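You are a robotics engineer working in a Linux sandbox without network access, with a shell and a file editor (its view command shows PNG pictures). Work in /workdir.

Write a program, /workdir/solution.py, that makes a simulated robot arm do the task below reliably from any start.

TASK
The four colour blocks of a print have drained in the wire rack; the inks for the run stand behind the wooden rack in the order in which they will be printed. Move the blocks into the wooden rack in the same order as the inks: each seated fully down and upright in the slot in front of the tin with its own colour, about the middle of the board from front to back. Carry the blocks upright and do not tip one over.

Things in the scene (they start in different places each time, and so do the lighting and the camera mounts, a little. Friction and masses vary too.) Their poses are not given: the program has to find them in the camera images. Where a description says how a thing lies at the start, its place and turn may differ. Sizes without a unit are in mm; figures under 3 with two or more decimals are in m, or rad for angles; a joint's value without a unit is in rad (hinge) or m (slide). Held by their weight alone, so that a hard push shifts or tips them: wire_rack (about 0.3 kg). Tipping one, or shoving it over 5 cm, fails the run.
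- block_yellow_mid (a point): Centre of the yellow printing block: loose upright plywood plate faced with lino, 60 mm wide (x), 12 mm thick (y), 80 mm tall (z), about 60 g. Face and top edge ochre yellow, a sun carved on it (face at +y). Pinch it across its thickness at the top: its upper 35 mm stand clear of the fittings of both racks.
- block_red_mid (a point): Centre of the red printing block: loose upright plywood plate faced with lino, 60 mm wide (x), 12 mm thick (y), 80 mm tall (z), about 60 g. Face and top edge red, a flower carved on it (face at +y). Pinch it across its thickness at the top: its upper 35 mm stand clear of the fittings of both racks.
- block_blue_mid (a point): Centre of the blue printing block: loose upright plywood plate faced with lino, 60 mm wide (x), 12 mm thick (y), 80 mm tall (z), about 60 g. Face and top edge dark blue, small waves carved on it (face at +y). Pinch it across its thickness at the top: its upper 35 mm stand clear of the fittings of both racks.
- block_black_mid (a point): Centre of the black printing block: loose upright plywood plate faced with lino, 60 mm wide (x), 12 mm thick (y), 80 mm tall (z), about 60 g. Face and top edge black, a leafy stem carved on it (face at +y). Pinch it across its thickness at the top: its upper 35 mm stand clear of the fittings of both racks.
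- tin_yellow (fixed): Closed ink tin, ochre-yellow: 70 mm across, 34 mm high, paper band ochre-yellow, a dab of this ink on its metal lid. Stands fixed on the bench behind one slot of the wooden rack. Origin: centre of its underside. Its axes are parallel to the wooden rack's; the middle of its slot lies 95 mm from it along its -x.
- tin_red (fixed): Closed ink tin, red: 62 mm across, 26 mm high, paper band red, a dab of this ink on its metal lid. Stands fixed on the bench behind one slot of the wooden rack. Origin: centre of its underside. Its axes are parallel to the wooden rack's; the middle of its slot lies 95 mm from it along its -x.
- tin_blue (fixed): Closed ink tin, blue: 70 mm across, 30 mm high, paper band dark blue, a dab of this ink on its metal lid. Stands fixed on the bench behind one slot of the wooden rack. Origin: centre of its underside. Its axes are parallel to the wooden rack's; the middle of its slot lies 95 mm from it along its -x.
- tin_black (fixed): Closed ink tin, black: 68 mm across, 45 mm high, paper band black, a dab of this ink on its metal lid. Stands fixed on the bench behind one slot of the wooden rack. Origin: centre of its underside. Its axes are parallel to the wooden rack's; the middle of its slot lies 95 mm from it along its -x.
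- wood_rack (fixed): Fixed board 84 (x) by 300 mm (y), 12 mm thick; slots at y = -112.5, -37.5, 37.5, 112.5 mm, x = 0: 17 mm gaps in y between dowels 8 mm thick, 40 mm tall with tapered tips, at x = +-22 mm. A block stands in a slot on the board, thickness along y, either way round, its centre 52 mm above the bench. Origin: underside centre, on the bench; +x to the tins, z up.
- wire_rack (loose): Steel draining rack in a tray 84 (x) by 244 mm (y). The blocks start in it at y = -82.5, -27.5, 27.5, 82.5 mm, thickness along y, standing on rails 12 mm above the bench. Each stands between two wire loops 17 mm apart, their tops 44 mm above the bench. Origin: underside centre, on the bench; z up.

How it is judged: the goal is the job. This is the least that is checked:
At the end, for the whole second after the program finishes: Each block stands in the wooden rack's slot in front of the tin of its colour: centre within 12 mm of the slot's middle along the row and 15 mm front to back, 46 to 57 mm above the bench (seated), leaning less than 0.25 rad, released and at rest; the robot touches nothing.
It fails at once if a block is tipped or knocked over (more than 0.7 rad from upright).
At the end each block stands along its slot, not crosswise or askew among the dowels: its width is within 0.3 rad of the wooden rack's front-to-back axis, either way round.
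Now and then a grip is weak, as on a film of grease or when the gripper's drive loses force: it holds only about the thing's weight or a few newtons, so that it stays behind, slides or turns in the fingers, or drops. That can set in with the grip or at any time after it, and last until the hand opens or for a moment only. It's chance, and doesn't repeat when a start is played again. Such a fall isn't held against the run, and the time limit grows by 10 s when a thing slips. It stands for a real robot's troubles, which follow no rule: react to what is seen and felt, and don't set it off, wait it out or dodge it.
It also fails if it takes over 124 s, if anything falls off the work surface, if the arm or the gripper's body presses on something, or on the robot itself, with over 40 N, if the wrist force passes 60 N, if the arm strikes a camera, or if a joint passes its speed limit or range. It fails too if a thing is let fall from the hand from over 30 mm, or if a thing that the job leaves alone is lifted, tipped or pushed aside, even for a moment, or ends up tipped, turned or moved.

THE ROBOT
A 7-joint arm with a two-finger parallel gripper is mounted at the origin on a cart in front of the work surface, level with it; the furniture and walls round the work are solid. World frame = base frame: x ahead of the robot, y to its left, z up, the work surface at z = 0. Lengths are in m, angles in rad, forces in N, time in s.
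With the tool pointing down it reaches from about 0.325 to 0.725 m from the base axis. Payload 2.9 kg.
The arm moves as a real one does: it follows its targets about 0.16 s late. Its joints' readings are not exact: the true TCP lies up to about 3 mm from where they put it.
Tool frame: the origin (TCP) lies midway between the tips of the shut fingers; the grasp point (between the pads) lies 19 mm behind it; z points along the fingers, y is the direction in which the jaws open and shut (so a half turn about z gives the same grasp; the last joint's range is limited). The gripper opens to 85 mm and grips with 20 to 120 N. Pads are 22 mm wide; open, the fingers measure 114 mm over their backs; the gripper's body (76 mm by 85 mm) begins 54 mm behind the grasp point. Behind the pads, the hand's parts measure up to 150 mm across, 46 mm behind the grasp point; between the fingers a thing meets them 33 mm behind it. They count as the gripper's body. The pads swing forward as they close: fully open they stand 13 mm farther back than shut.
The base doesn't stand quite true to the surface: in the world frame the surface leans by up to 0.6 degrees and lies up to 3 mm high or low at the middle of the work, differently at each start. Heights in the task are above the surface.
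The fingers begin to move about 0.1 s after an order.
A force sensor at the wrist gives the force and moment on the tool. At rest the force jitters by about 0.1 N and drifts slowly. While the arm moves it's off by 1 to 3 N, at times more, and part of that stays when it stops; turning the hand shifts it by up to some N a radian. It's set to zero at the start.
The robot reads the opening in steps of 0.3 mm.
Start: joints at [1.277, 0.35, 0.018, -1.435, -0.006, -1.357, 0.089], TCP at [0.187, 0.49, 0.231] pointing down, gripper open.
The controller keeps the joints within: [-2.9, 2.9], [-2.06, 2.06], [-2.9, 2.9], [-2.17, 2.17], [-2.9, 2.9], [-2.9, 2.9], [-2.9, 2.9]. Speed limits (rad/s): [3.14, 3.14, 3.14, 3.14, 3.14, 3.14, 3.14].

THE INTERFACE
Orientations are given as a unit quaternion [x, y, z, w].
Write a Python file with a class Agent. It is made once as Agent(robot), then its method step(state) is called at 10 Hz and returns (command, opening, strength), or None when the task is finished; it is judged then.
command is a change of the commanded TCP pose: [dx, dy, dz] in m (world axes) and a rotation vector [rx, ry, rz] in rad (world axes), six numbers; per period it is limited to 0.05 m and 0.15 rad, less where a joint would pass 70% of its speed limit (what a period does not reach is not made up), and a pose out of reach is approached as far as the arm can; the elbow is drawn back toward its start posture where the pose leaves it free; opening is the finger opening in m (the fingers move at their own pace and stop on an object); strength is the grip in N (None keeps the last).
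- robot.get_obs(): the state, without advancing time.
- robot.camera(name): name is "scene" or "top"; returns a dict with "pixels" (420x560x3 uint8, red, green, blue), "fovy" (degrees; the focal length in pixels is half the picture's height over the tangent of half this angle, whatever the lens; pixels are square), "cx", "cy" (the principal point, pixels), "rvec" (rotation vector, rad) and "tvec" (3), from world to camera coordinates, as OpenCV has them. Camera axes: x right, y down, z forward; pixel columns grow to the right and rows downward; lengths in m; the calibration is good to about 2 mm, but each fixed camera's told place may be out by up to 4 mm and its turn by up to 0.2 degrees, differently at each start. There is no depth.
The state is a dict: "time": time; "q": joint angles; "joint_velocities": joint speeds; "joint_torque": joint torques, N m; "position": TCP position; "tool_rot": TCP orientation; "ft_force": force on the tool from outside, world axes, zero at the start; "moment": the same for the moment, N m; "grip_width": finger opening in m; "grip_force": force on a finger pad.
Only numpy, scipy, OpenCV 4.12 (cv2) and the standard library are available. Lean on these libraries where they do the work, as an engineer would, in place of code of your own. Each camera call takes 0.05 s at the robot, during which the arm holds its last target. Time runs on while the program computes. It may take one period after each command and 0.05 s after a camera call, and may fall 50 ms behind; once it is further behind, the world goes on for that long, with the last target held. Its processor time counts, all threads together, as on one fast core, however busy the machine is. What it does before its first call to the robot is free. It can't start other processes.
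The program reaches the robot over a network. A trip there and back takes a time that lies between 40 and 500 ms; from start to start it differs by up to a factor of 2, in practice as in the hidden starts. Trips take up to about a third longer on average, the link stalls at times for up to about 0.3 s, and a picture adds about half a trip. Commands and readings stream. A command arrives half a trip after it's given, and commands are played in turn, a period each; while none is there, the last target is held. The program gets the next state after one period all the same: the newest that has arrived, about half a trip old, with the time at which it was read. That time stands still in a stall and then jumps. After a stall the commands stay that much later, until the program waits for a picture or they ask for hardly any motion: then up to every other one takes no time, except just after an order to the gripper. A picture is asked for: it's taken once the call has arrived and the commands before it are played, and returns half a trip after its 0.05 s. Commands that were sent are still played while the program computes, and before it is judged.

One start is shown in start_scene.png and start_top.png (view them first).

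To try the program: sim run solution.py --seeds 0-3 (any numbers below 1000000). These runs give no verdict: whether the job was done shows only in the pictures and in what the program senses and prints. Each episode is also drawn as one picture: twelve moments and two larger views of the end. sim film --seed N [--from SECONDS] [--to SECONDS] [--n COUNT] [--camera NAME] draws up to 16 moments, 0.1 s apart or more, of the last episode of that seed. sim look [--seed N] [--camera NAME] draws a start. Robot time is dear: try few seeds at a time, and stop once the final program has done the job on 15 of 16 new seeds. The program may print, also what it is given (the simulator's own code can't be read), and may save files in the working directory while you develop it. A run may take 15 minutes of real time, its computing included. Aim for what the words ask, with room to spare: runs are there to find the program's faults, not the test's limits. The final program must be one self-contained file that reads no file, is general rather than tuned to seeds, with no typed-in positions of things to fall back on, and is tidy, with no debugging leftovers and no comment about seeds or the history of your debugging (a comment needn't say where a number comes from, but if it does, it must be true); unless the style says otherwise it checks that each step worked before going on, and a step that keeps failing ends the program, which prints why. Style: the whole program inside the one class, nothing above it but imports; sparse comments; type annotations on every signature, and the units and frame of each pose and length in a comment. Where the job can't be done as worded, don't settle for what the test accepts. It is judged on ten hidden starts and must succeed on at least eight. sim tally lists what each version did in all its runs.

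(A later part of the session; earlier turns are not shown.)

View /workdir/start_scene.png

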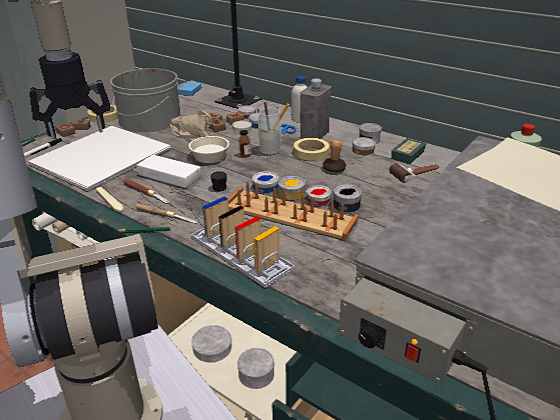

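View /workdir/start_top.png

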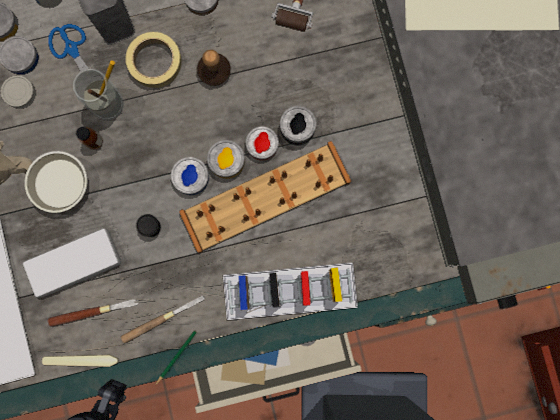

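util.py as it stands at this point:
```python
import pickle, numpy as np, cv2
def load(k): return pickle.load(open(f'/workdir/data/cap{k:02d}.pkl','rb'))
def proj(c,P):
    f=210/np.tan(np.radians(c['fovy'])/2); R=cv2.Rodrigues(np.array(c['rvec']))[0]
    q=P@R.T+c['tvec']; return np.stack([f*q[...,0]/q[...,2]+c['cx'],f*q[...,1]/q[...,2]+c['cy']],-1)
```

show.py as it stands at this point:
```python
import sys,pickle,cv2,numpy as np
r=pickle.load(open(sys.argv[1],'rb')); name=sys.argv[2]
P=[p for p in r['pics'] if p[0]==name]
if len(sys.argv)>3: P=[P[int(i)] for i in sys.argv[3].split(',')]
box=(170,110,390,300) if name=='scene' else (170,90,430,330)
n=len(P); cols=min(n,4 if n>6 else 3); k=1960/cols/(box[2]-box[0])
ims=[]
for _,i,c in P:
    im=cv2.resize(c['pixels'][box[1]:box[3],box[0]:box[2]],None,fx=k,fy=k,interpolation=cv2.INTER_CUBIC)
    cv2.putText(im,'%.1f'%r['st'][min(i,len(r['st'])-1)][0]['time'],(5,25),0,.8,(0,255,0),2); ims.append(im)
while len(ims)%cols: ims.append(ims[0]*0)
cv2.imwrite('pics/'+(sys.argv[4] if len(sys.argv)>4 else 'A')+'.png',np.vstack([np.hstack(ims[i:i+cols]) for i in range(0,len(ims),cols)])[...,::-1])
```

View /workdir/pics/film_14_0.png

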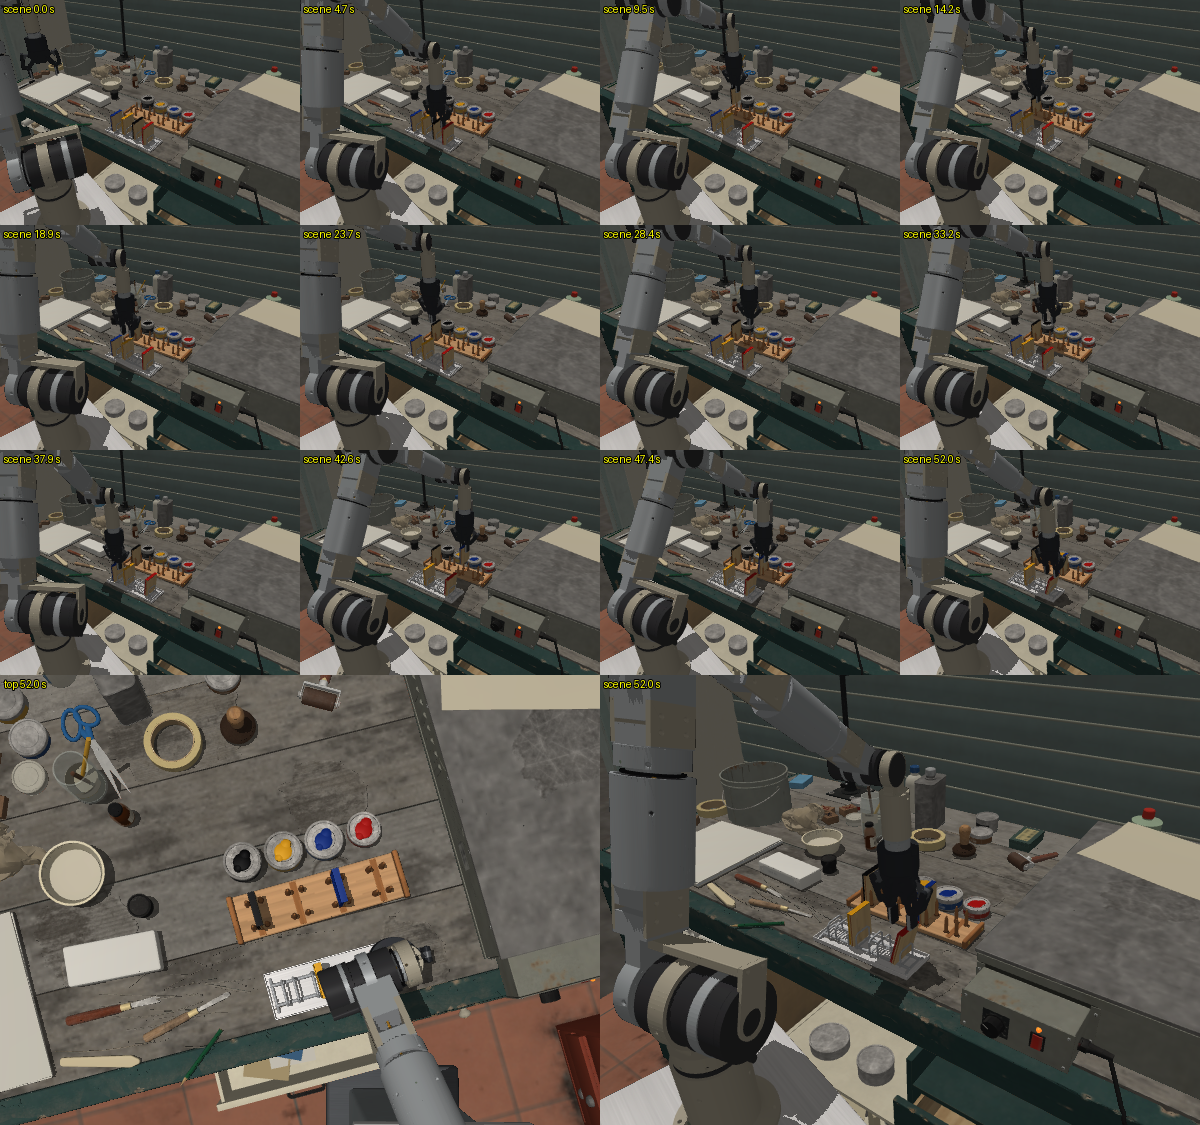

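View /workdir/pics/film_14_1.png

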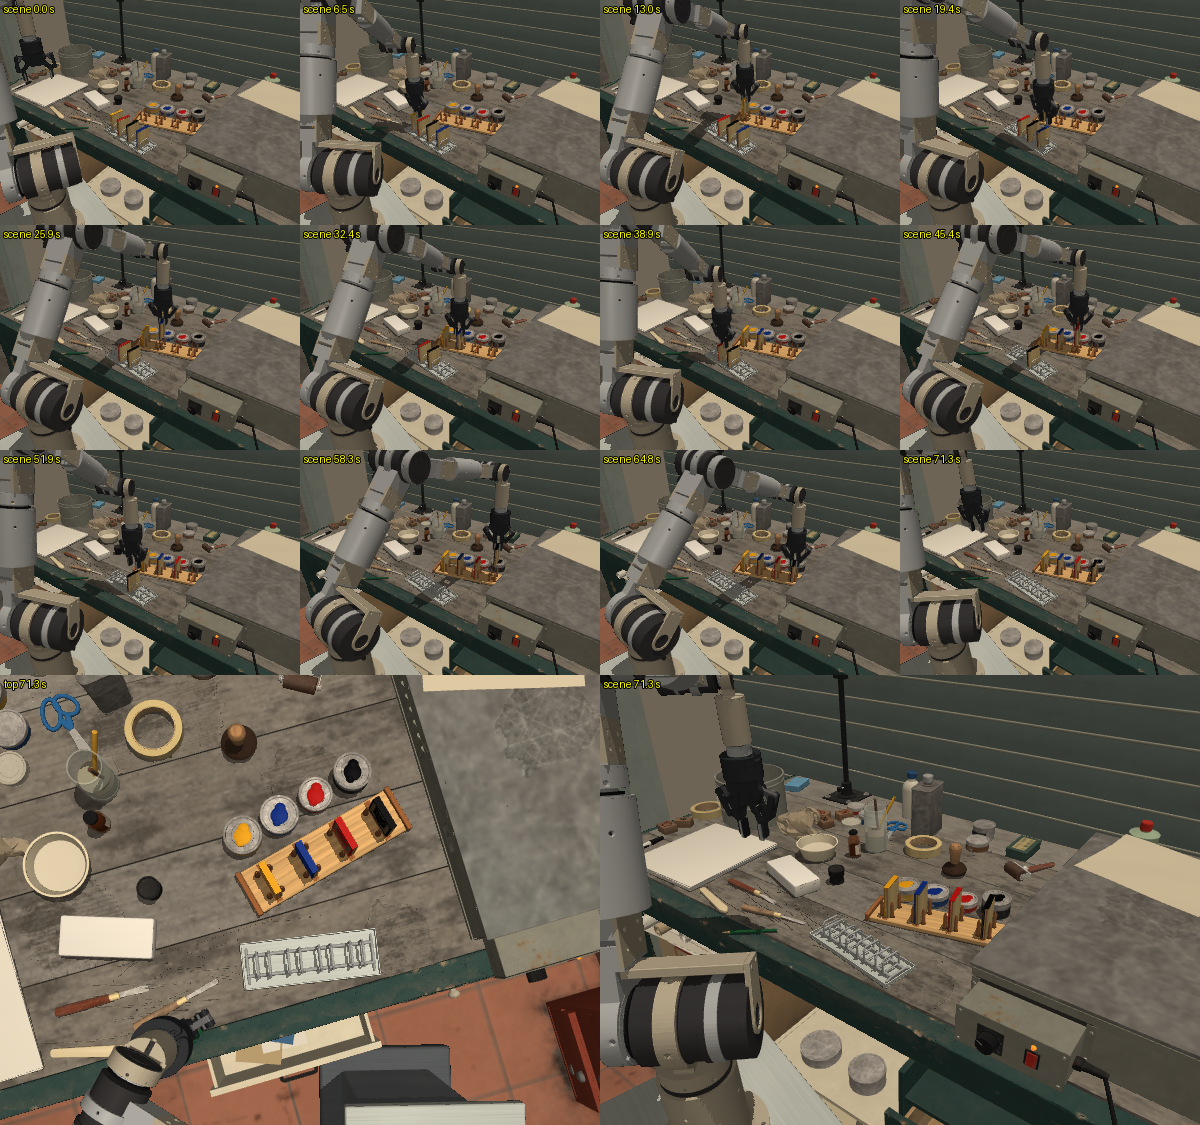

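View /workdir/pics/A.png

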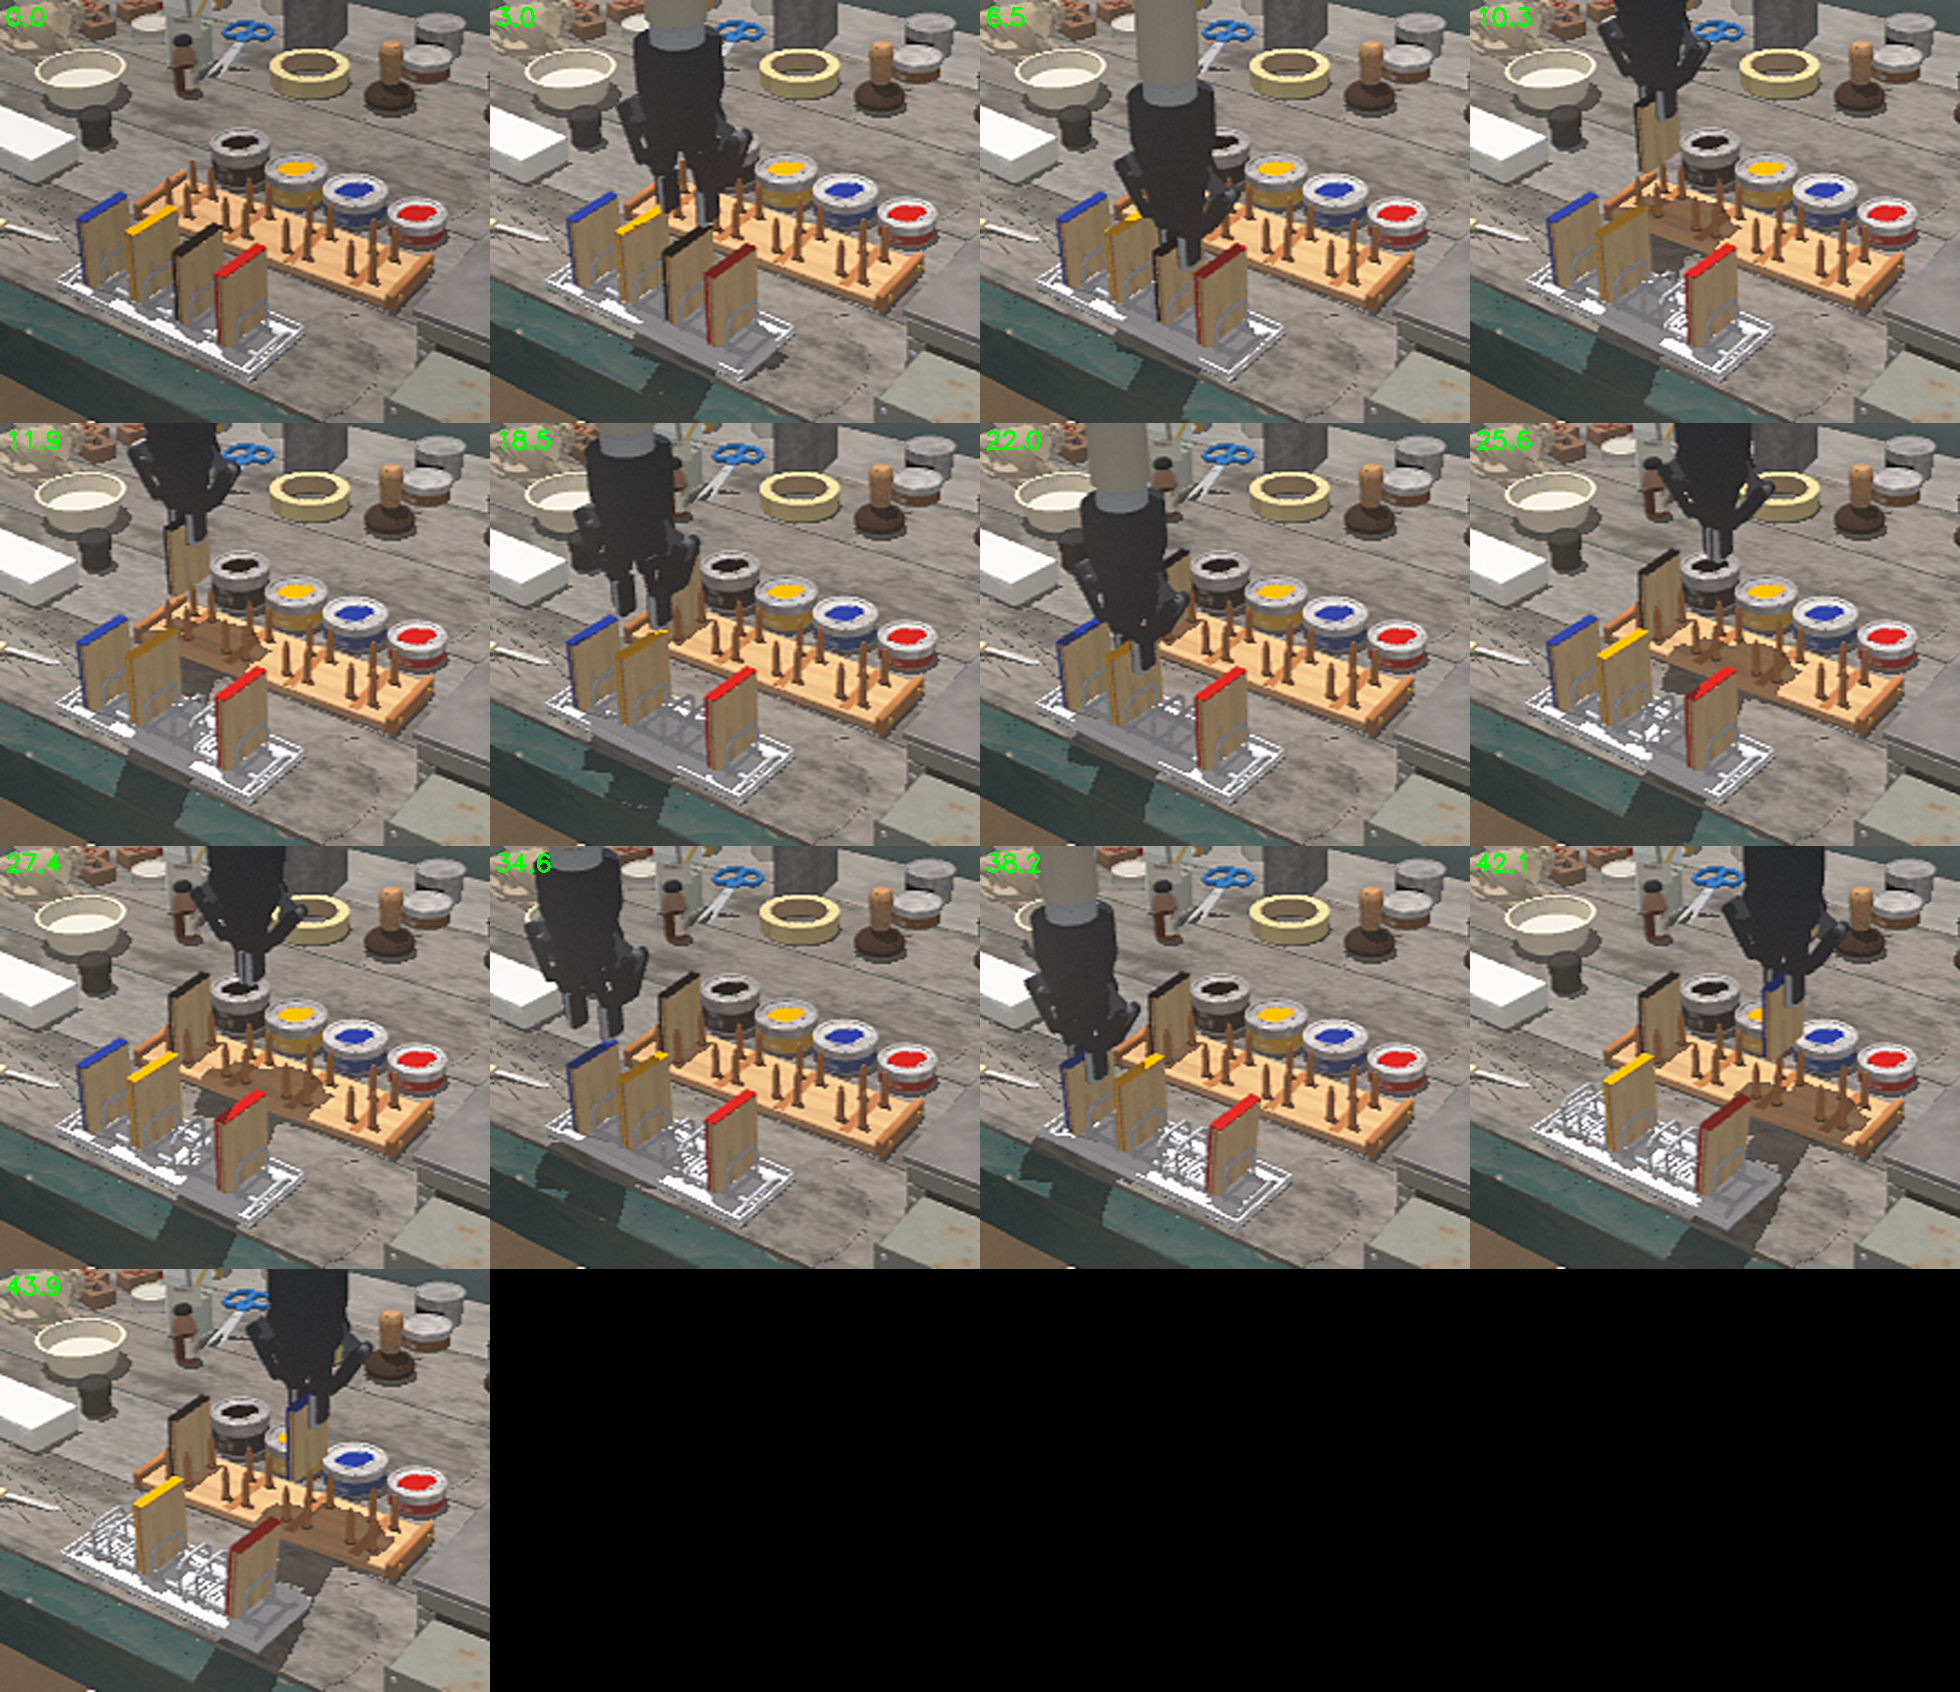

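```bash
cd /workdir; cat > z.py <<'E'
import pickle,cv2,numpy as np
from util import proj
np.set_printoptions(precision=1,suppress=True,linewidth=160)
ims=[]
for f,idx in (('7db6b6',[2,4,6,8,12,16]),('1aa5c7',[2,4,10,12])):
    r=pickle.load(open(f'data/run_{f}.pkl','rb')); P=[p for p in r['pics'] if p[0]=='scene']
    for j in idx:
        _,i,c=P[j]; u,v=proj(c,r['st'][i][0]['position']-[0,0,.008]).astype(int)
        ims.append(cv2.resize(c['pixels'][v-36:v+36,u-24:u+24],None,fx=8,fy=8,interpolation=cv2.INTER_NEAREST))
cv2.imwrite('pics/A.png',np.vstack([np.hstack(ims[:5]),np.hstack(ims[5:])])[...,::-1])
r=pickle.load(open('data/run_1aa5c7.pkl','rb'))
for st,t,o in r['st'][14:160]+r['st'][195:235]: print('%.2f'%st['time'],t*1000,(st['position']-t)*1000,st['ft_force'],'%.1f %.1f %.1f'%(o*1000,st['grip_width']*1000,st['grip_force']))
E
python3 z.py; python3 show.py data/run_7db6b6.pkl top 0,1,2,3,4,5,6,8 B
```

View /workdir/pics/A.png

View /workdir/pics/B.png

```text
1.62 [396.2 195.5 122.8] [-45.4  69.1  29.4] [0.1 0.5 0.5] 36.0 35.9 0.0
1.72 [404.4 183.8 118.5] [-37.2  57.2  25.3] [ 0.8  0.9 -0.4] 36.0 35.9 0.0
1.82 [409.5 176.7 115.9] [-27.1  42.2  20.5] [ 0.2  0.1 -0.8] 36.0 35.9 0.0
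1.91 [411.2 174.3 115. ] [-17.1  26.8  15.7] [ 0.9 -1.2  0. ] 36.0 35.9 0.0
2.02 [411.2 174.3 115. ] [-8.  12.3  9.9] [ 0.4 -0.6 -0.1] 36.0 35.9 0.0
2.12 [411.2 174.3 115. ] [-2.9  3.2  5.8] [-0.  -0.4 -0. ] 36.0 35.9 0.0
2.22 [411.2 174.3 115. ] [-0.  -2.   3.3] [ 0.  -1.  -0.1] 36.0 35.9 0.0
2.32 [411.2 174.3 115. ] [ 0.6 -1.7  1.9] [0.  0.1 0.1] 36.0 35.9 0.0
2.41 [411.2 174.3 115. ] [ 0.7 -0.4  1.3] [ 0.3 -0.1 -0.3] 36.0 35.9 0.0
2.52 [411.2 174.3 115. ] [1.1 0.3 0.8] [ 0.4 -0.1 -0.1] 36.0 35.9 0.0
2.62 [411.2 174.3 115. ] [ 0.4  0.  -0.3] [ 0.4 -0.2 -0.2] 36.0 35.9 0.0
2.71 [411.2 174.3 115. ] [ 0.1 -0.2 -1.2] [ 0.3 -0.1 -0.3] 36.0 35.9 0.0
2.81 [411.2 174.3 115. ] [-0.1 -0.5 -1.6] [ 0.3 -0.2 -0.3] 36.0 35.9 0.0
2.90 [411.2 174.3 115. ] [ 0.1 -0.7 -1.1] [ 0.5 -0.3 -0.1] 36.0 35.9 0.0
3.02 [411.2 174.3 113.1] [ 0.3 -0.8  1.5] [ 0.2 -0.4 -0. ] 36.0 35.9 0.0
3.38 [411.2 174.3 107.5] [ 0.5 -1.   7.7] [ 0.4 -0.2 -0.2] 36.0 35.9 0.0
3.49 [411.2 174.3  99.3] [ 0.6 -0.9 15.3] [ 0.3  0.1 -0. ] 36.0 35.9 0.0
3.58 [411.2 174.3  89.5] [ 0.8 -0.6 23.5] [ 0.2 -0.1 -0. ] 36.0 35.9 0.0
3.68 [411.2 174.3  79.7] [ 1.2 -0.2 29.1] [ 0.3 -0.1  0.4] 36.0 35.9 0.0
3.79 [411.2 174.3  71.5] [ 0.8 -0.  28.3] [ 0.3 -0.5  0.2] 36.0 35.9 0.0
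3.89 [411.2 174.3  65.9] [ 0.6  0.1 24.2] [ 0.5 -0.1 -0.6] 36.0 35.9 0.0
3.98 [411.2 174.3  64. ] [ 0.4  0.1 17.8] [-0.1  0.1  0.2] 36.0 35.9 0.0
4.08 [411.2 174.3  64. ] [ 0.3 -0.2  9.9] [ 0.4 -0.5 -0.2] 36.0 35.9 0.0
4.19 [411.2 174.3  64. ] [ 0.4 -0.7  4.1] [ 0.4 -0.3 -0.3] 36.0 35.9 0.0
4.29 [411.2 174.3  64. ] [ 0.5 -0.8  1.7] [ 0.3 -0.1 -0.3] 36.0 35.9 0.0
4.39 [411.2 174.3  64. ] [ 0.4 -0.6  0.7] [ 0.1 -0.1 -0.4] 36.0 35.9 0.0
4.49 [411.2 174.3  64. ] [ 0.1 -0.4  0.2] [ 0.3 -0.  -0.3] 36.0 35.9 0.0
4.59 [411.2 174.3  64. ] [-0.  -0.4 -0.3] [ 0.4 -0.1 -0.3] 36.0 35.9 0.0
4.69 [411.2 174.3  64. ] [ 0.  -0.8 -0.6] [ 0.1 -0.3 -0.1] 36.0 35.9 0.0
4.78 [411.2 174.3  64. ] [-0.  -0.9 -0.9] [ 0.1 -0.3 -0.1] 36.0 35.9 0.0
4.88 [411.2 174.3  64. ] [-0.1 -1.1 -1.3] [ 0.2 -0.2 -0.1] 36.0 35.9 0.0
4.99 [411.2 174.3  64. ] [-0.1 -1.3 -1.5] [ 0.2 -0.2 -0.3] 36.0 35.9 0.0
5.09 [411.2 174.3  64. ] [ 0.1 -1.2 -1. ] [ 0.2 -0.1 -0.3] 0.0 35.9 0.0
5.19 [411.2 174.3  64. ] [ 0.3 -1.1 -0.5] [ 0.  -0.5 -0. ] 0.0 35.9 0.0
5.28 [411.2 174.3  64. ] [ 0.3 -1.  -0.2] [ 0.3 -0.3 -0.1] 0.0 31.2 0.0
5.39 [411.2 174.3  64. ] [ 0.4 -1.   0.1] [ 0.1 -0.1 -0.1] 0.0 15.1 0.0
5.48 [411.2 174.3  64. ] [ 0.4 -1.   0.1] [ 0.3 -0.2 -0.4] 0.0 11.6 28.8
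5.59 [411.2 174.3  64. ] [ 0.3 -1.   0.2] [ 0.1 -0.2 -0.6] 0.0 11.6 28.8
5.68 [411.2 174.3  64. ] [ 0.3 -1.   0.2] [ 0.3 -0.3 -0.6] 0.0 11.6 28.8
5.78 [411.2 174.3  64. ] [ 0.5 -1.   0.2] [ 0.2 -0.3 -0.7] 0.0 11.6 28.8
5.89 [411.2 174.3  64. ] [ 0.5 -1.   0.2] [ 0.1 -0.2 -0.7] 0.0 11.6 28.8
5.99 [411.2 174.3  64. ] [ 0.5 -0.9  0.2] [ 0.2 -0.1 -0.8] 0.0 11.6 28.8
6.09 [411.2 174.3  64. ] [ 0.5 -1.   0.2] [ 0.2 -0.2 -0.8] 0.0 11.6 28.8
6.18 [411.2 174.3  64. ] [ 0.5 -1.   0.3] [ 0.1 -0.2 -0.7] 0.0 11.6 28.8
6.29 [411.2 174.3  64. ] [ 0.5 -1.   0.2] [ 0.1 -0.3 -0.8] 0.0 11.6 28.8
6.39 [411.2 174.3  64. ] [ 0.5 -0.9  0.3] [ 0.2 -0.3 -0.7] 0.0 11.6 28.8
6.48 [411.2 174.3  64. ] [ 0.5 -1.   0.3] [ 0.1 -0.1 -0.8] 0.0 11.6 28.8
6.72 [411.2 174.3  66.9] [ 0.5 -1.  -2.6] [ 0.3 -0.2 -0.7] 0.0 11.6 28.8
6.82 [411.2 174.3  75.1] [  0.5  -1.  -10.8] [ 0.2 -0.2 -0.9] 0.0 11.6 28.8
6.92 [411.2 174.3  87.8] [  0.9  -0.8 -22.5] [ 0.1  0.2 -0.9] 0.0 11.6 28.8
7.02 [411.2 174.3 103.3] [ -1.   -1.7 -35.3] [ 0.3  0.5 -1.2] 0.0 11.6 28.7
7.12 [411.2 174.3 119.7] [ -1.8  -1.9 -43. ] [-0.3  0.8 -0.7] 0.0 11.6 28.6
7.22 [411.2 174.3 135.2] [ -0.7  -1.7 -45.6] [ 0.5  0.4 -1.1] 0.0 11.6 28.7
7.33 [411.2 174.3 147.9] [ -0.4  -1.8 -43.6] [ 0.8 -0.  -0.8] 0.0 11.6 28.7
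7.42 [411.2 174.3 156.1] [ -0.3  -1.7 -38.3] [-0.4 -0.1 -0.6] 0.0 11.6 28.7
7.52 [411.2 174.3 159. ] [ -0.3  -1.5 -26.8] [ 0.4  0.  -0.6] 0.0 11.6 28.7
7.62 [413.4 177.5 159. ] [ -2.4  -4.8 -13.9] [ 0. -0. -1.] 0.0 11.6 28.7
7.72 [419.8 187.  159. ] [ -8.6 -14.1  -6.4] [ 0.3  0.1 -0.6] 0.0 11.6 28.7
7.82 [430.  201.9 159. ] [-17.9 -27.9  -2.3] [ 0.3 -0.2 -0.9] 0.0 11.6 28.7
7.92 [443.  221.1 159. ] [-28.  -42.9   1.8] [-0.4 -0.2  0.2] 0.0 11.6 28.8
8.03 [457.9 242.9 159. ] [-35.6 -55.4   2.4] [-0.1 -0.4 -1.3] 0.0 11.6 28.8
8.12 [473.4 265.7 159. ] [-41.7 -66.2   2.5] [-0.4 -0.4 -0.4] 0.0 11.6 28.8
8.22 [488.3 287.6 159. ] [-43.6 -71.1   2.7] [-0.5 -0.  -0.5] 0.0 11.6 28.8
8.32 [501.3 306.8 159. ] [-42.  -70.4   2.8] [ 0.  -0.8 -0.5] 0.0 11.6 28.8
8.42 [511.5 321.7 159. ] [-37.1 -63.5   2.9] [-0.1 -0.3 -0.2] 0.0 11.6 28.8
8.52 [517.9 331.2 159. ] [-29.3 -51.6   2.8] [-0.2  0.5 -0.6] 0.0 11.6 28.8
8.62 [520.1 334.4 159. ] [-18.4 -34.7   2.6] [ 0.9 -0.7 -1. ] 0.0 11.6 28.7
8.72 [520.1 334.4 156.1] [ -9.1 -17.2   5.2] [ 1.   1.1 -0.2] 0.0 11.6 28.7
8.82 [520.1 334.4 148.3] [-3.2 -9.2 12.9] [ 0.6  0.5 -1.2] 0.0 11.6 28.7
8.92 [520.1 334.4 137.5] [-0.2 -4.5 22.5] [ 0.2  0.1 -0.2] 0.0 11.6 28.7
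9.02 [520.1 334.4 126.8] [-0.2 -3.3 29.4] [-0.3 -0.5 -0.6] 0.0 11.6 28.7
9.12 [520.1 334.4 118.9] [ 2.5 -0.7 32. ] [ 0.1 -0.5  0.5] 0.0 11.6 28.7
9.21 [520.1 334.4 116. ] [ 2.3 -0.1 25.4] [-0.2 -0.7 -1.2] 0.0 11.6 28.7
9.31 [520.1 334.4 116. ] [ 1.3 -0.1 14.7] [ 0.2 -0.6 -1.2] 0.0 11.6 28.7
9.43 [520.1 334.4 116. ] [ 0.6 -0.2  5.8] [-0.1  0.2 -0.8] 0.0 11.6 28.7
9.53 [520.1 334.4 116. ] [ 0.6 -0.6  2.4] [ 0.5 -0.2 -1.2] 0.0 11.6 28.7
9.62 [520.1 334.4 116. ] [ 0.6 -0.7  1.2] [ 0.5 -0.2 -0.6] 0.0 11.6 28.7
9.72 [520.1 334.4 116. ] [ 0.5 -0.7  0.8] [ 0.2 -0.5 -0.9] 0.0 11.6 28.7
9.82 [520.1 334.4 116. ] [ 0.1 -0.1  0.5] [ 0.4 -0.4 -0.7] 0.0 11.6 28.7
9.92 [520.1 334.4 116. ] [-0.1  0.1  0.4] [ 0.2 -0.3 -0.6] 0.0 11.6 28.7
10.01 [520.1 334.4 116. ] [-0.1  0.   0.3] [ 0.1 -0.4 -0.6] 0.0 11.6 28.7
10.12 [520.1 334.4 116. ] [ 0.1 -0.4  0.2] [ 0.4 -0.3 -0.6] 0.0 11.6 28.7
10.22 [520.1 334.4 116. ] [ 0.3 -0.7  0.1] [ 0.2 -0.2 -0.5] 0.0 11.6 28.7
10.32 [520.1 334.4 116. ] [ 0.4 -0.9  0. ] [ 0.3 -0.3 -0.5] 0.0 11.6 28.7
10.68 [520.1 334.6 116. ] [ 0.5 -1.2 -0.2] [ 0.3 -0.2 -0.5] 0.0 11.6 28.7
10.78 [520.  334.8 116. ] [ 0.5 -1.4 -0.2] [ 0.3 -0.2 -0.5] 0.0 11.6 28.7
10.88 [520.  334.8 116. ] [ 0.5 -1.4 -0.2] [ 0.3 -0.2 -0.5] 0.0 11.6 28.7
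10.97 [520.  334.8 116. ] [ 0.5 -1.2 -0.2] [ 0.3 -0.3 -0.6] 0.0 11.6 28.7
11.07 [520.  334.8 116. ] [ 0.4 -1.1 -0.3] [ 0.3 -0.1 -0.7] 0.0 11.6 28.7
11.18 [520.  334.8 116. ] [ 0.5 -1.  -0.3] [ 0.2 -0.3 -0.7] 0.0 11.6 28.7
11.27 [520.  334.8 116. ] [ 0.5 -1.  -0.3] [ 0.2 -0.2 -0.7] 0.0 11.6 28.7
11.36 [520.  334.8 116. ] [ 0.5 -1.  -0.3] [ 0.1 -0.2 -0.7] 0.0 11.6 28.7
11.47 [520.  334.8 116. ] [ 0.5 -0.9 -0.3] [ 0.2 -0.2 -0.8] 0.0 11.6 28.7
11.57 [520.  334.8 116. ] [ 0.4 -1.1 -0.5] [ 0.3 -0.  -0.8] 0.0 11.6 28.7
11.67 [520.  334.8 116. ] [ 0.3 -1.1 -0.6] [ 0.2 -0.2 -0.6] 0.0 11.6 28.7
11.78 [520.  334.8 116. ] [ 0.3 -1.1 -0.6] [ 0.4 -0.1 -0.6] 0.0 11.6 28.7
11.88 [520.  334.8 116. ] [ 0.3 -1.  -0.6] [ 0.3 -0.2 -0.7] 0.0 11.6 28.7
12.10 [520.  334.8 113. ] [ 0.4 -1.1  2.3] [ 0.3 -0.2 -0.8] 0.0 11.6 28.7
12.19 [520.  334.8 110. ] [ 0.4 -1.   5.3] [ 0.4 -0.1 -0.7] 0.0 11.6 28.7
12.29 [520.  334.8 107. ] [ 0.4 -1.   7.8] [ 0.2  0.  -0.8] 0.0 11.6 28.7
12.39 [520.  334.8 104. ] [ 0.5 -1.   9.8] [ 0.1  0.1 -0.7] 0.0 11.6 28.7
12.49 [520.  334.8 101. ] [ 0.8 -0.7 11.6] [ 0.3  0.2 -0.6] 0.0 11.6 28.7
12.58 [520.  334.8  98. ] [ 1.1 -0.5 13.3] [ 0.4  0.1 -0.2] 0.0 11.6 28.7
12.69 [520.  334.8  95. ] [ 0.9 -0.5 12.4] [ 0.1 -0.3 -0.7] 0.0 11.6 28.7
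12.79 [520.  334.8  92. ] [ 0.7 -0.6 11.3] [ 0.2  0.3 -0.8] 0.0 11.6 28.7
12.89 [520.  334.8  89. ] [ 0.5 -0.6 10.5] [ 0.1 -0.3 -0.7] 0.0 11.6 28.7
13.00 [520.  334.8  86. ] [ 0.4 -0.6  9.7] [ 0.4 -0.4 -0.6] 0.0 11.6 28.7
13.09 [520.  334.8  83. ] [ 0.5 -0.7  9.8] [ 0.6 -0.  -0.6] 0.0 11.6 28.7
13.20 [520.  334.8  80. ] [ 0.4 -0.6  9.3] [ 0.3 -0.1 -0.4] 0.0 11.6 28.7
13.29 [520.  334.8  77. ] [ 0.3 -0.5  9.6] [ 0.2 -0.3 -1. ] 0.0 11.6 28.7
13.40 [520.  334.8  74. ] [ 0.2 -0.5  9.2] [ 0.1 -0.1 -0.7] 0.0 11.6 28.7
13.49 [520.  334.8  71. ] [ 0.2 -0.4  9.4] [-0.3  0.2 -0.7] 0.0 11.6 28.7
13.58 [520.  334.8  68. ] [ 0.4 -0.8  9.7] [ 0.   0.1 -0.7] 0.0 11.6 28.7
13.70 [520.  334.8  67.5] [ 0.7 -1.2  6.8] [ 0.3 -0.3 -0.8] 0.0 11.6 28.7
13.79 [520.  334.8  67. ] [ 0.8 -1.4  4.5] [ 0.2 -0.4 -0.5] 0.0 11.6 28.7
13.90 [520.  334.8  66.5] [ 0.7 -1.5  2.6] [-0.  -0.  -0.5] 0.0 11.6 28.7
13.99 [520.  334.8  66. ] [ 0.8 -1.4  2.1] [-0.1  0.  -0.3] 0.0 11.6 28.7
14.09 [520.  334.8  65.5] [ 0.8 -1.4  1.9] [-0.   0.1 -0.6] 0.0 11.6 28.7
14.19 [520.  334.8  65. ] [ 0.6 -1.2  1.9] [ 0.1 -0.  -0.5] 0.0 11.6 28.7
14.30 [520.  334.8  64.5] [ 0.5 -1.   1.8] [ 0.2  0.1 -0.5] 0.0 11.6 28.7
14.39 [520.  334.8  64. ] [ 0.6 -1.1  1.9] [ 0.1 -0.1 -0.6] 0.0 11.6 28.7
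14.50 [520.  334.8  63.5] [ 0.6 -1.1  1.8] [ 0.2  0.  -0.5] 0.0 11.6 28.7
14.59 [520.  334.8  63. ] [ 0.6 -1.1  1.8] [ 0.2 -0.1 -0.7] 0.0 11.6 28.7
14.69 [520.  334.8  62.5] [ 0.6 -1.   1.9] [ 0.1 -0.1  0.5] 0.0 11.6 28.9
14.80 [520.  334.8  62. ] [ 0.6 -1.   2.3] [ 0.  -0.1  2.1] 0.0 11.6 29.1
14.89 [520.  334.8  62. ] [ 0.7 -1.1  2.3] [-0.  -0.   4.3] 0.0 11.6 29.4
14.99 [520.  334.8  62. ] [ 0.6 -1.   2.3] [-0.5 -0.2  7.7] 0.0 11.6 29.9
15.09 [520.  334.8  62. ] [ 0.7 -1.1  2.3] [-1.  -0.4  9.3] 0.0 11.6 30.1
15.19 [520.  334.8  62. ] [ 0.7 -1.1  2.3] [-1.1 -0.4  9.6] 0.0 11.6 30.1
15.29 [520.  334.8  62. ] [ 0.7 -1.1  2.2] [-1.3 -0.4  9.8] 0.0 11.6 30.2
15.40 [520.  334.8  62. ] [ 0.6 -1.1  2.2] [-1.3 -0.5  9.9] 0.0 11.6 30.2
15.50 [520.  334.8  62. ] [ 0.7 -1.1  2.2] [-1.2 -0.6  9.9] 36.0 11.6 30.2
15.59 [520.  334.8  62. ] [ 0.7 -1.1  2.2] [-1.3 -0.5 10.1] 36.0 11.6 30.2
15.69 [520.  334.8  62. ] [ 0.7 -0.9  1.1] [ 0.6 -0.1 -0.4] 36.0 16.3 0.0
15.79 [520.  334.8  62. ] [ 0.3 -1.1 -0.1] [0.6 0.1 0.1] 36.0 31.2 0.0
15.90 [520.  334.8  62. ] [ 0.3 -1.2 -0.2] [ 0.4 -0.   0. ] 36.0 35.9 0.0
15.99 [520.  334.8  62. ] [ 0.3 -1.2 -0.3] [ 0.2 -0.   0.1] 36.0 35.9 0.0
16.10 [520.  334.8  65.6] [ 0.3 -1.2 -3.8] [0.4 0.1 0.2] 36.0 35.9 0.0
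16.18 [520.  334.8  75.2] [  0.4  -1.3 -13.5] [ 0.4 -0.1  0.1] 36.0 35.9 0.0
16.29 [520.  334.8  88.5] [  0.4  -1.3 -26.8] [ 0.3 -0.1  0.1] 36.0 35.9 0.0
16.40 [520.  334.8 101.7] [ -1.9  -3.3 -39.7] [-0.6 -0.7 -1.2] 36.0 35.9 0.0
16.49 [520.  334.8 111.4] [ -2.5  -3.6 -41.5] [ 0.1 -0.2 -0.4] 36.0 35.9 0.0
16.60 [520.  334.8 115. ] [ -0.7  -1.2 -32.8] [-0.  -0.  -0.2] 36.0 35.9 0.0
16.68 [515.4 330.8 115. ] [  4.3   3.  -23.6] [-0.4 -0.  -0. ] 36.0 35.9 0.0
16.80 [502.3 319.3 115. ] [ 18.2  14.7 -10.8] [0.6 0.  0.4] 36.0 35.9 0.0
16.89 [482.7 302.  115. ] [37.8 31.6 -4.4] [ 1.2 -0.2  0.6] 36.0 35.9 0.0
20.81 [399.  228.6  64. ] [ 0.3 -1.1  0.1] [ 0.3 -0.1  0. ] 0.0 30.0 0.0
20.91 [399.  228.6  64. ] [ 0.3 -1.1  0.1] [ 0.4 -0.   0. ] 0.0 15.1 0.0
21.01 [399.  228.6  64. ] [ 0.3 -1.1  0.1] [ 0.3 -0.1  0.2] 0.0 11.6 28.9
21.11 [399.  228.6  64. ] [ 0.3 -1.1  0.1] [0.4 0.  0.2] 0.0 11.6 28.8
21.21 [399.  228.6  64. ] [ 0.3 -1.2  0.1] [ 0.3 -0.  -0.3] 0.0 11.9 12.9
21.29 [399.  228.6  64. ] [ 0.3 -1.2  0.2] [ 0.5  0.2 -0.1] 0.0 11.9 2.1
21.41 [399.  228.6  64. ] [ 0.2 -1.2  0.2] [0.4 0.1 0.4] 0.0 11.9 1.8
21.50 [399.  228.6  64. ] [ 0.2 -1.2  0.2] [ 0.4 -0.   0.1] 0.0 11.9 1.8
21.60 [399.  228.6  64. ] [ 0.1 -1.2 -0.1] [ 0.6 -0.   0.3] 0.0 11.9 1.8
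21.69 [399.  228.6  64. ] [ 0.1 -1.2 -0.2] [0.4 0.1 0.3] 0.0 11.9 1.8
21.81 [399.  228.6  64. ] [ 0.1 -1.2 -0.1] [0.5 0.2 0. ] 0.0 11.9 1.7
21.91 [399.  228.6  64. ] [ 0.1 -1.3 -0.1] [0.5 0.2 0.1] 0.0 11.9 1.7
22.01 [399.  228.6  64. ] [ 0.1 -1.3 -0.1] [ 0.4  0.2 -0. ] 0.0 11.9 1.7
22.15 [399.  228.6  66.9] [ 0.  -1.3 -3. ] [0.4 0.1 0. ] 0.0 11.9 1.7
22.15 [399.  228.6  75.1] [  0.   -1.3 -11.3] [0.4 0.1 0. ] 0.0 11.9 1.7
22.43 [399.  228.6  87.8] [  0.   -1.3 -23.9] [0.6 0.1 0.1] 0.0 11.9 1.7
22.52 [399.  228.6 103.3] [ -0.   -1.3 -39.3] [ 0.4  0.1 -0.4] 0.0 11.9 1.7
22.62 [399.  228.6 119.7] [ -0.6  -1.4 -53.5] [-0.1 -0.3 -1.1] 0.0 11.9 1.6
22.73 [399.  228.6 135.2] [ -0.5  -1.2 -59.5] [ 0.  -0.2  0.1] 0.0 11.9 1.2
22.83 [399.  228.6 147.9] [ -0.2  -0.5 -59. ] [ 0.8  0.4 -0.6] 0.0 11.9 1.7
22.93 [399.  228.6 156.1] [ -0.3   0.1 -52.3] [-0.3  0.9  0.1] 0.0 1.8 0.0
23.03 [399.  228.6 159. ] [ -0.2   0.3 -39.7] [-0.2 -0.   0.2] 0.0 0.0 0.0
23.13 [403.3 229.6 159. ] [ -4.3  -0.7 -25.2] [0.5 0.2 0.5] 0.0 0.0 0.0
23.23 [415.7 232.5 159. ] [-16.5  -3.9 -13.5] [0.  0.3 0.6] 0.0 0.0 0.0
23.32 [434.6 236.9 159. ] [-35.2  -8.7  -6.2] [0.2 0.  0.3] 0.0 0.0 0.0
23.43 [457.7 242.3 159. ] [-56.8 -13.6  -1.8] [-0.3  0.4 -0.3] 0.0 0.0 0.0
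23.53 [482.4 248.  159. ] [-74.4 -18.    2.3] [-0.   0.3 -0.2] 0.0 0.0 0.0
23.62 [505.6 253.4 159. ] [-87.5 -20.7   2.8] [-0.2 -0.2 -0.2] 0.0 0.0 0.0
23.73 [524.5 257.8 159. ] [-85.6 -20.2   3.2] [-0.2 -0.3  0.3] 0.0 0.0 0.0
23.81 [536.8 260.7 159. ] [-81.7 -19.1   3.4] [ 1.   0.2 -0.2] 0.0 0.0 0.0
23.93 [541.1 261.7 159. ] [-59.1 -13.9   3.5] [ 1.  -0.7 -0.1] 0.0 0.0 0.0
24.03 [541.1 261.7 156.1] [-35.6  -8.6   6.2] [-0.2  0.2 -0.3] 0.0 0.0 0.0
24.06 [541.1 261.7 148.2] [-30.5  -7.5  14. ] [ 0.   0.3 -0.8] 0.0 0.0 0.0
24.06 [541.1 261.7 137.5] [-30.5  -7.5  24.8] [ 0.   0.3 -0.8] 0.0 0.0 0.0
24.32 [541.1 261.7 126.7] [ 0.4 -6.4 33.8] [ 1.1 -1.4  0.8] 0.0 0.0 0.0
24.43 [541.1 261.7 118.9] [ 0.5 -3.6 38.9] [ 0.5 -0.2  0.8] 0.0 0.0 0.0
24.50 [541.1 261.7 116. ] [-0.1 -1.5 38.7] [-0.2 -0.6  0. ] 0.0 0.0 0.0
24.63 [541.1 261.7 116. ] [ 1.   3.3 28. ] [-0.6  1.4  0.1] 0.0 0.0 0.0
24.73 [541.1 261.7 116. ] [ 0.8  1.6 17.1] [-0.5 -0.4 -0.1] 0.0 0.0 0.0
24.82 [541.1 261.7 116. ] [0.5 0.6 8.9] [ 0.3 -0.2 -1. ] 0.0 0.0 0.0
```

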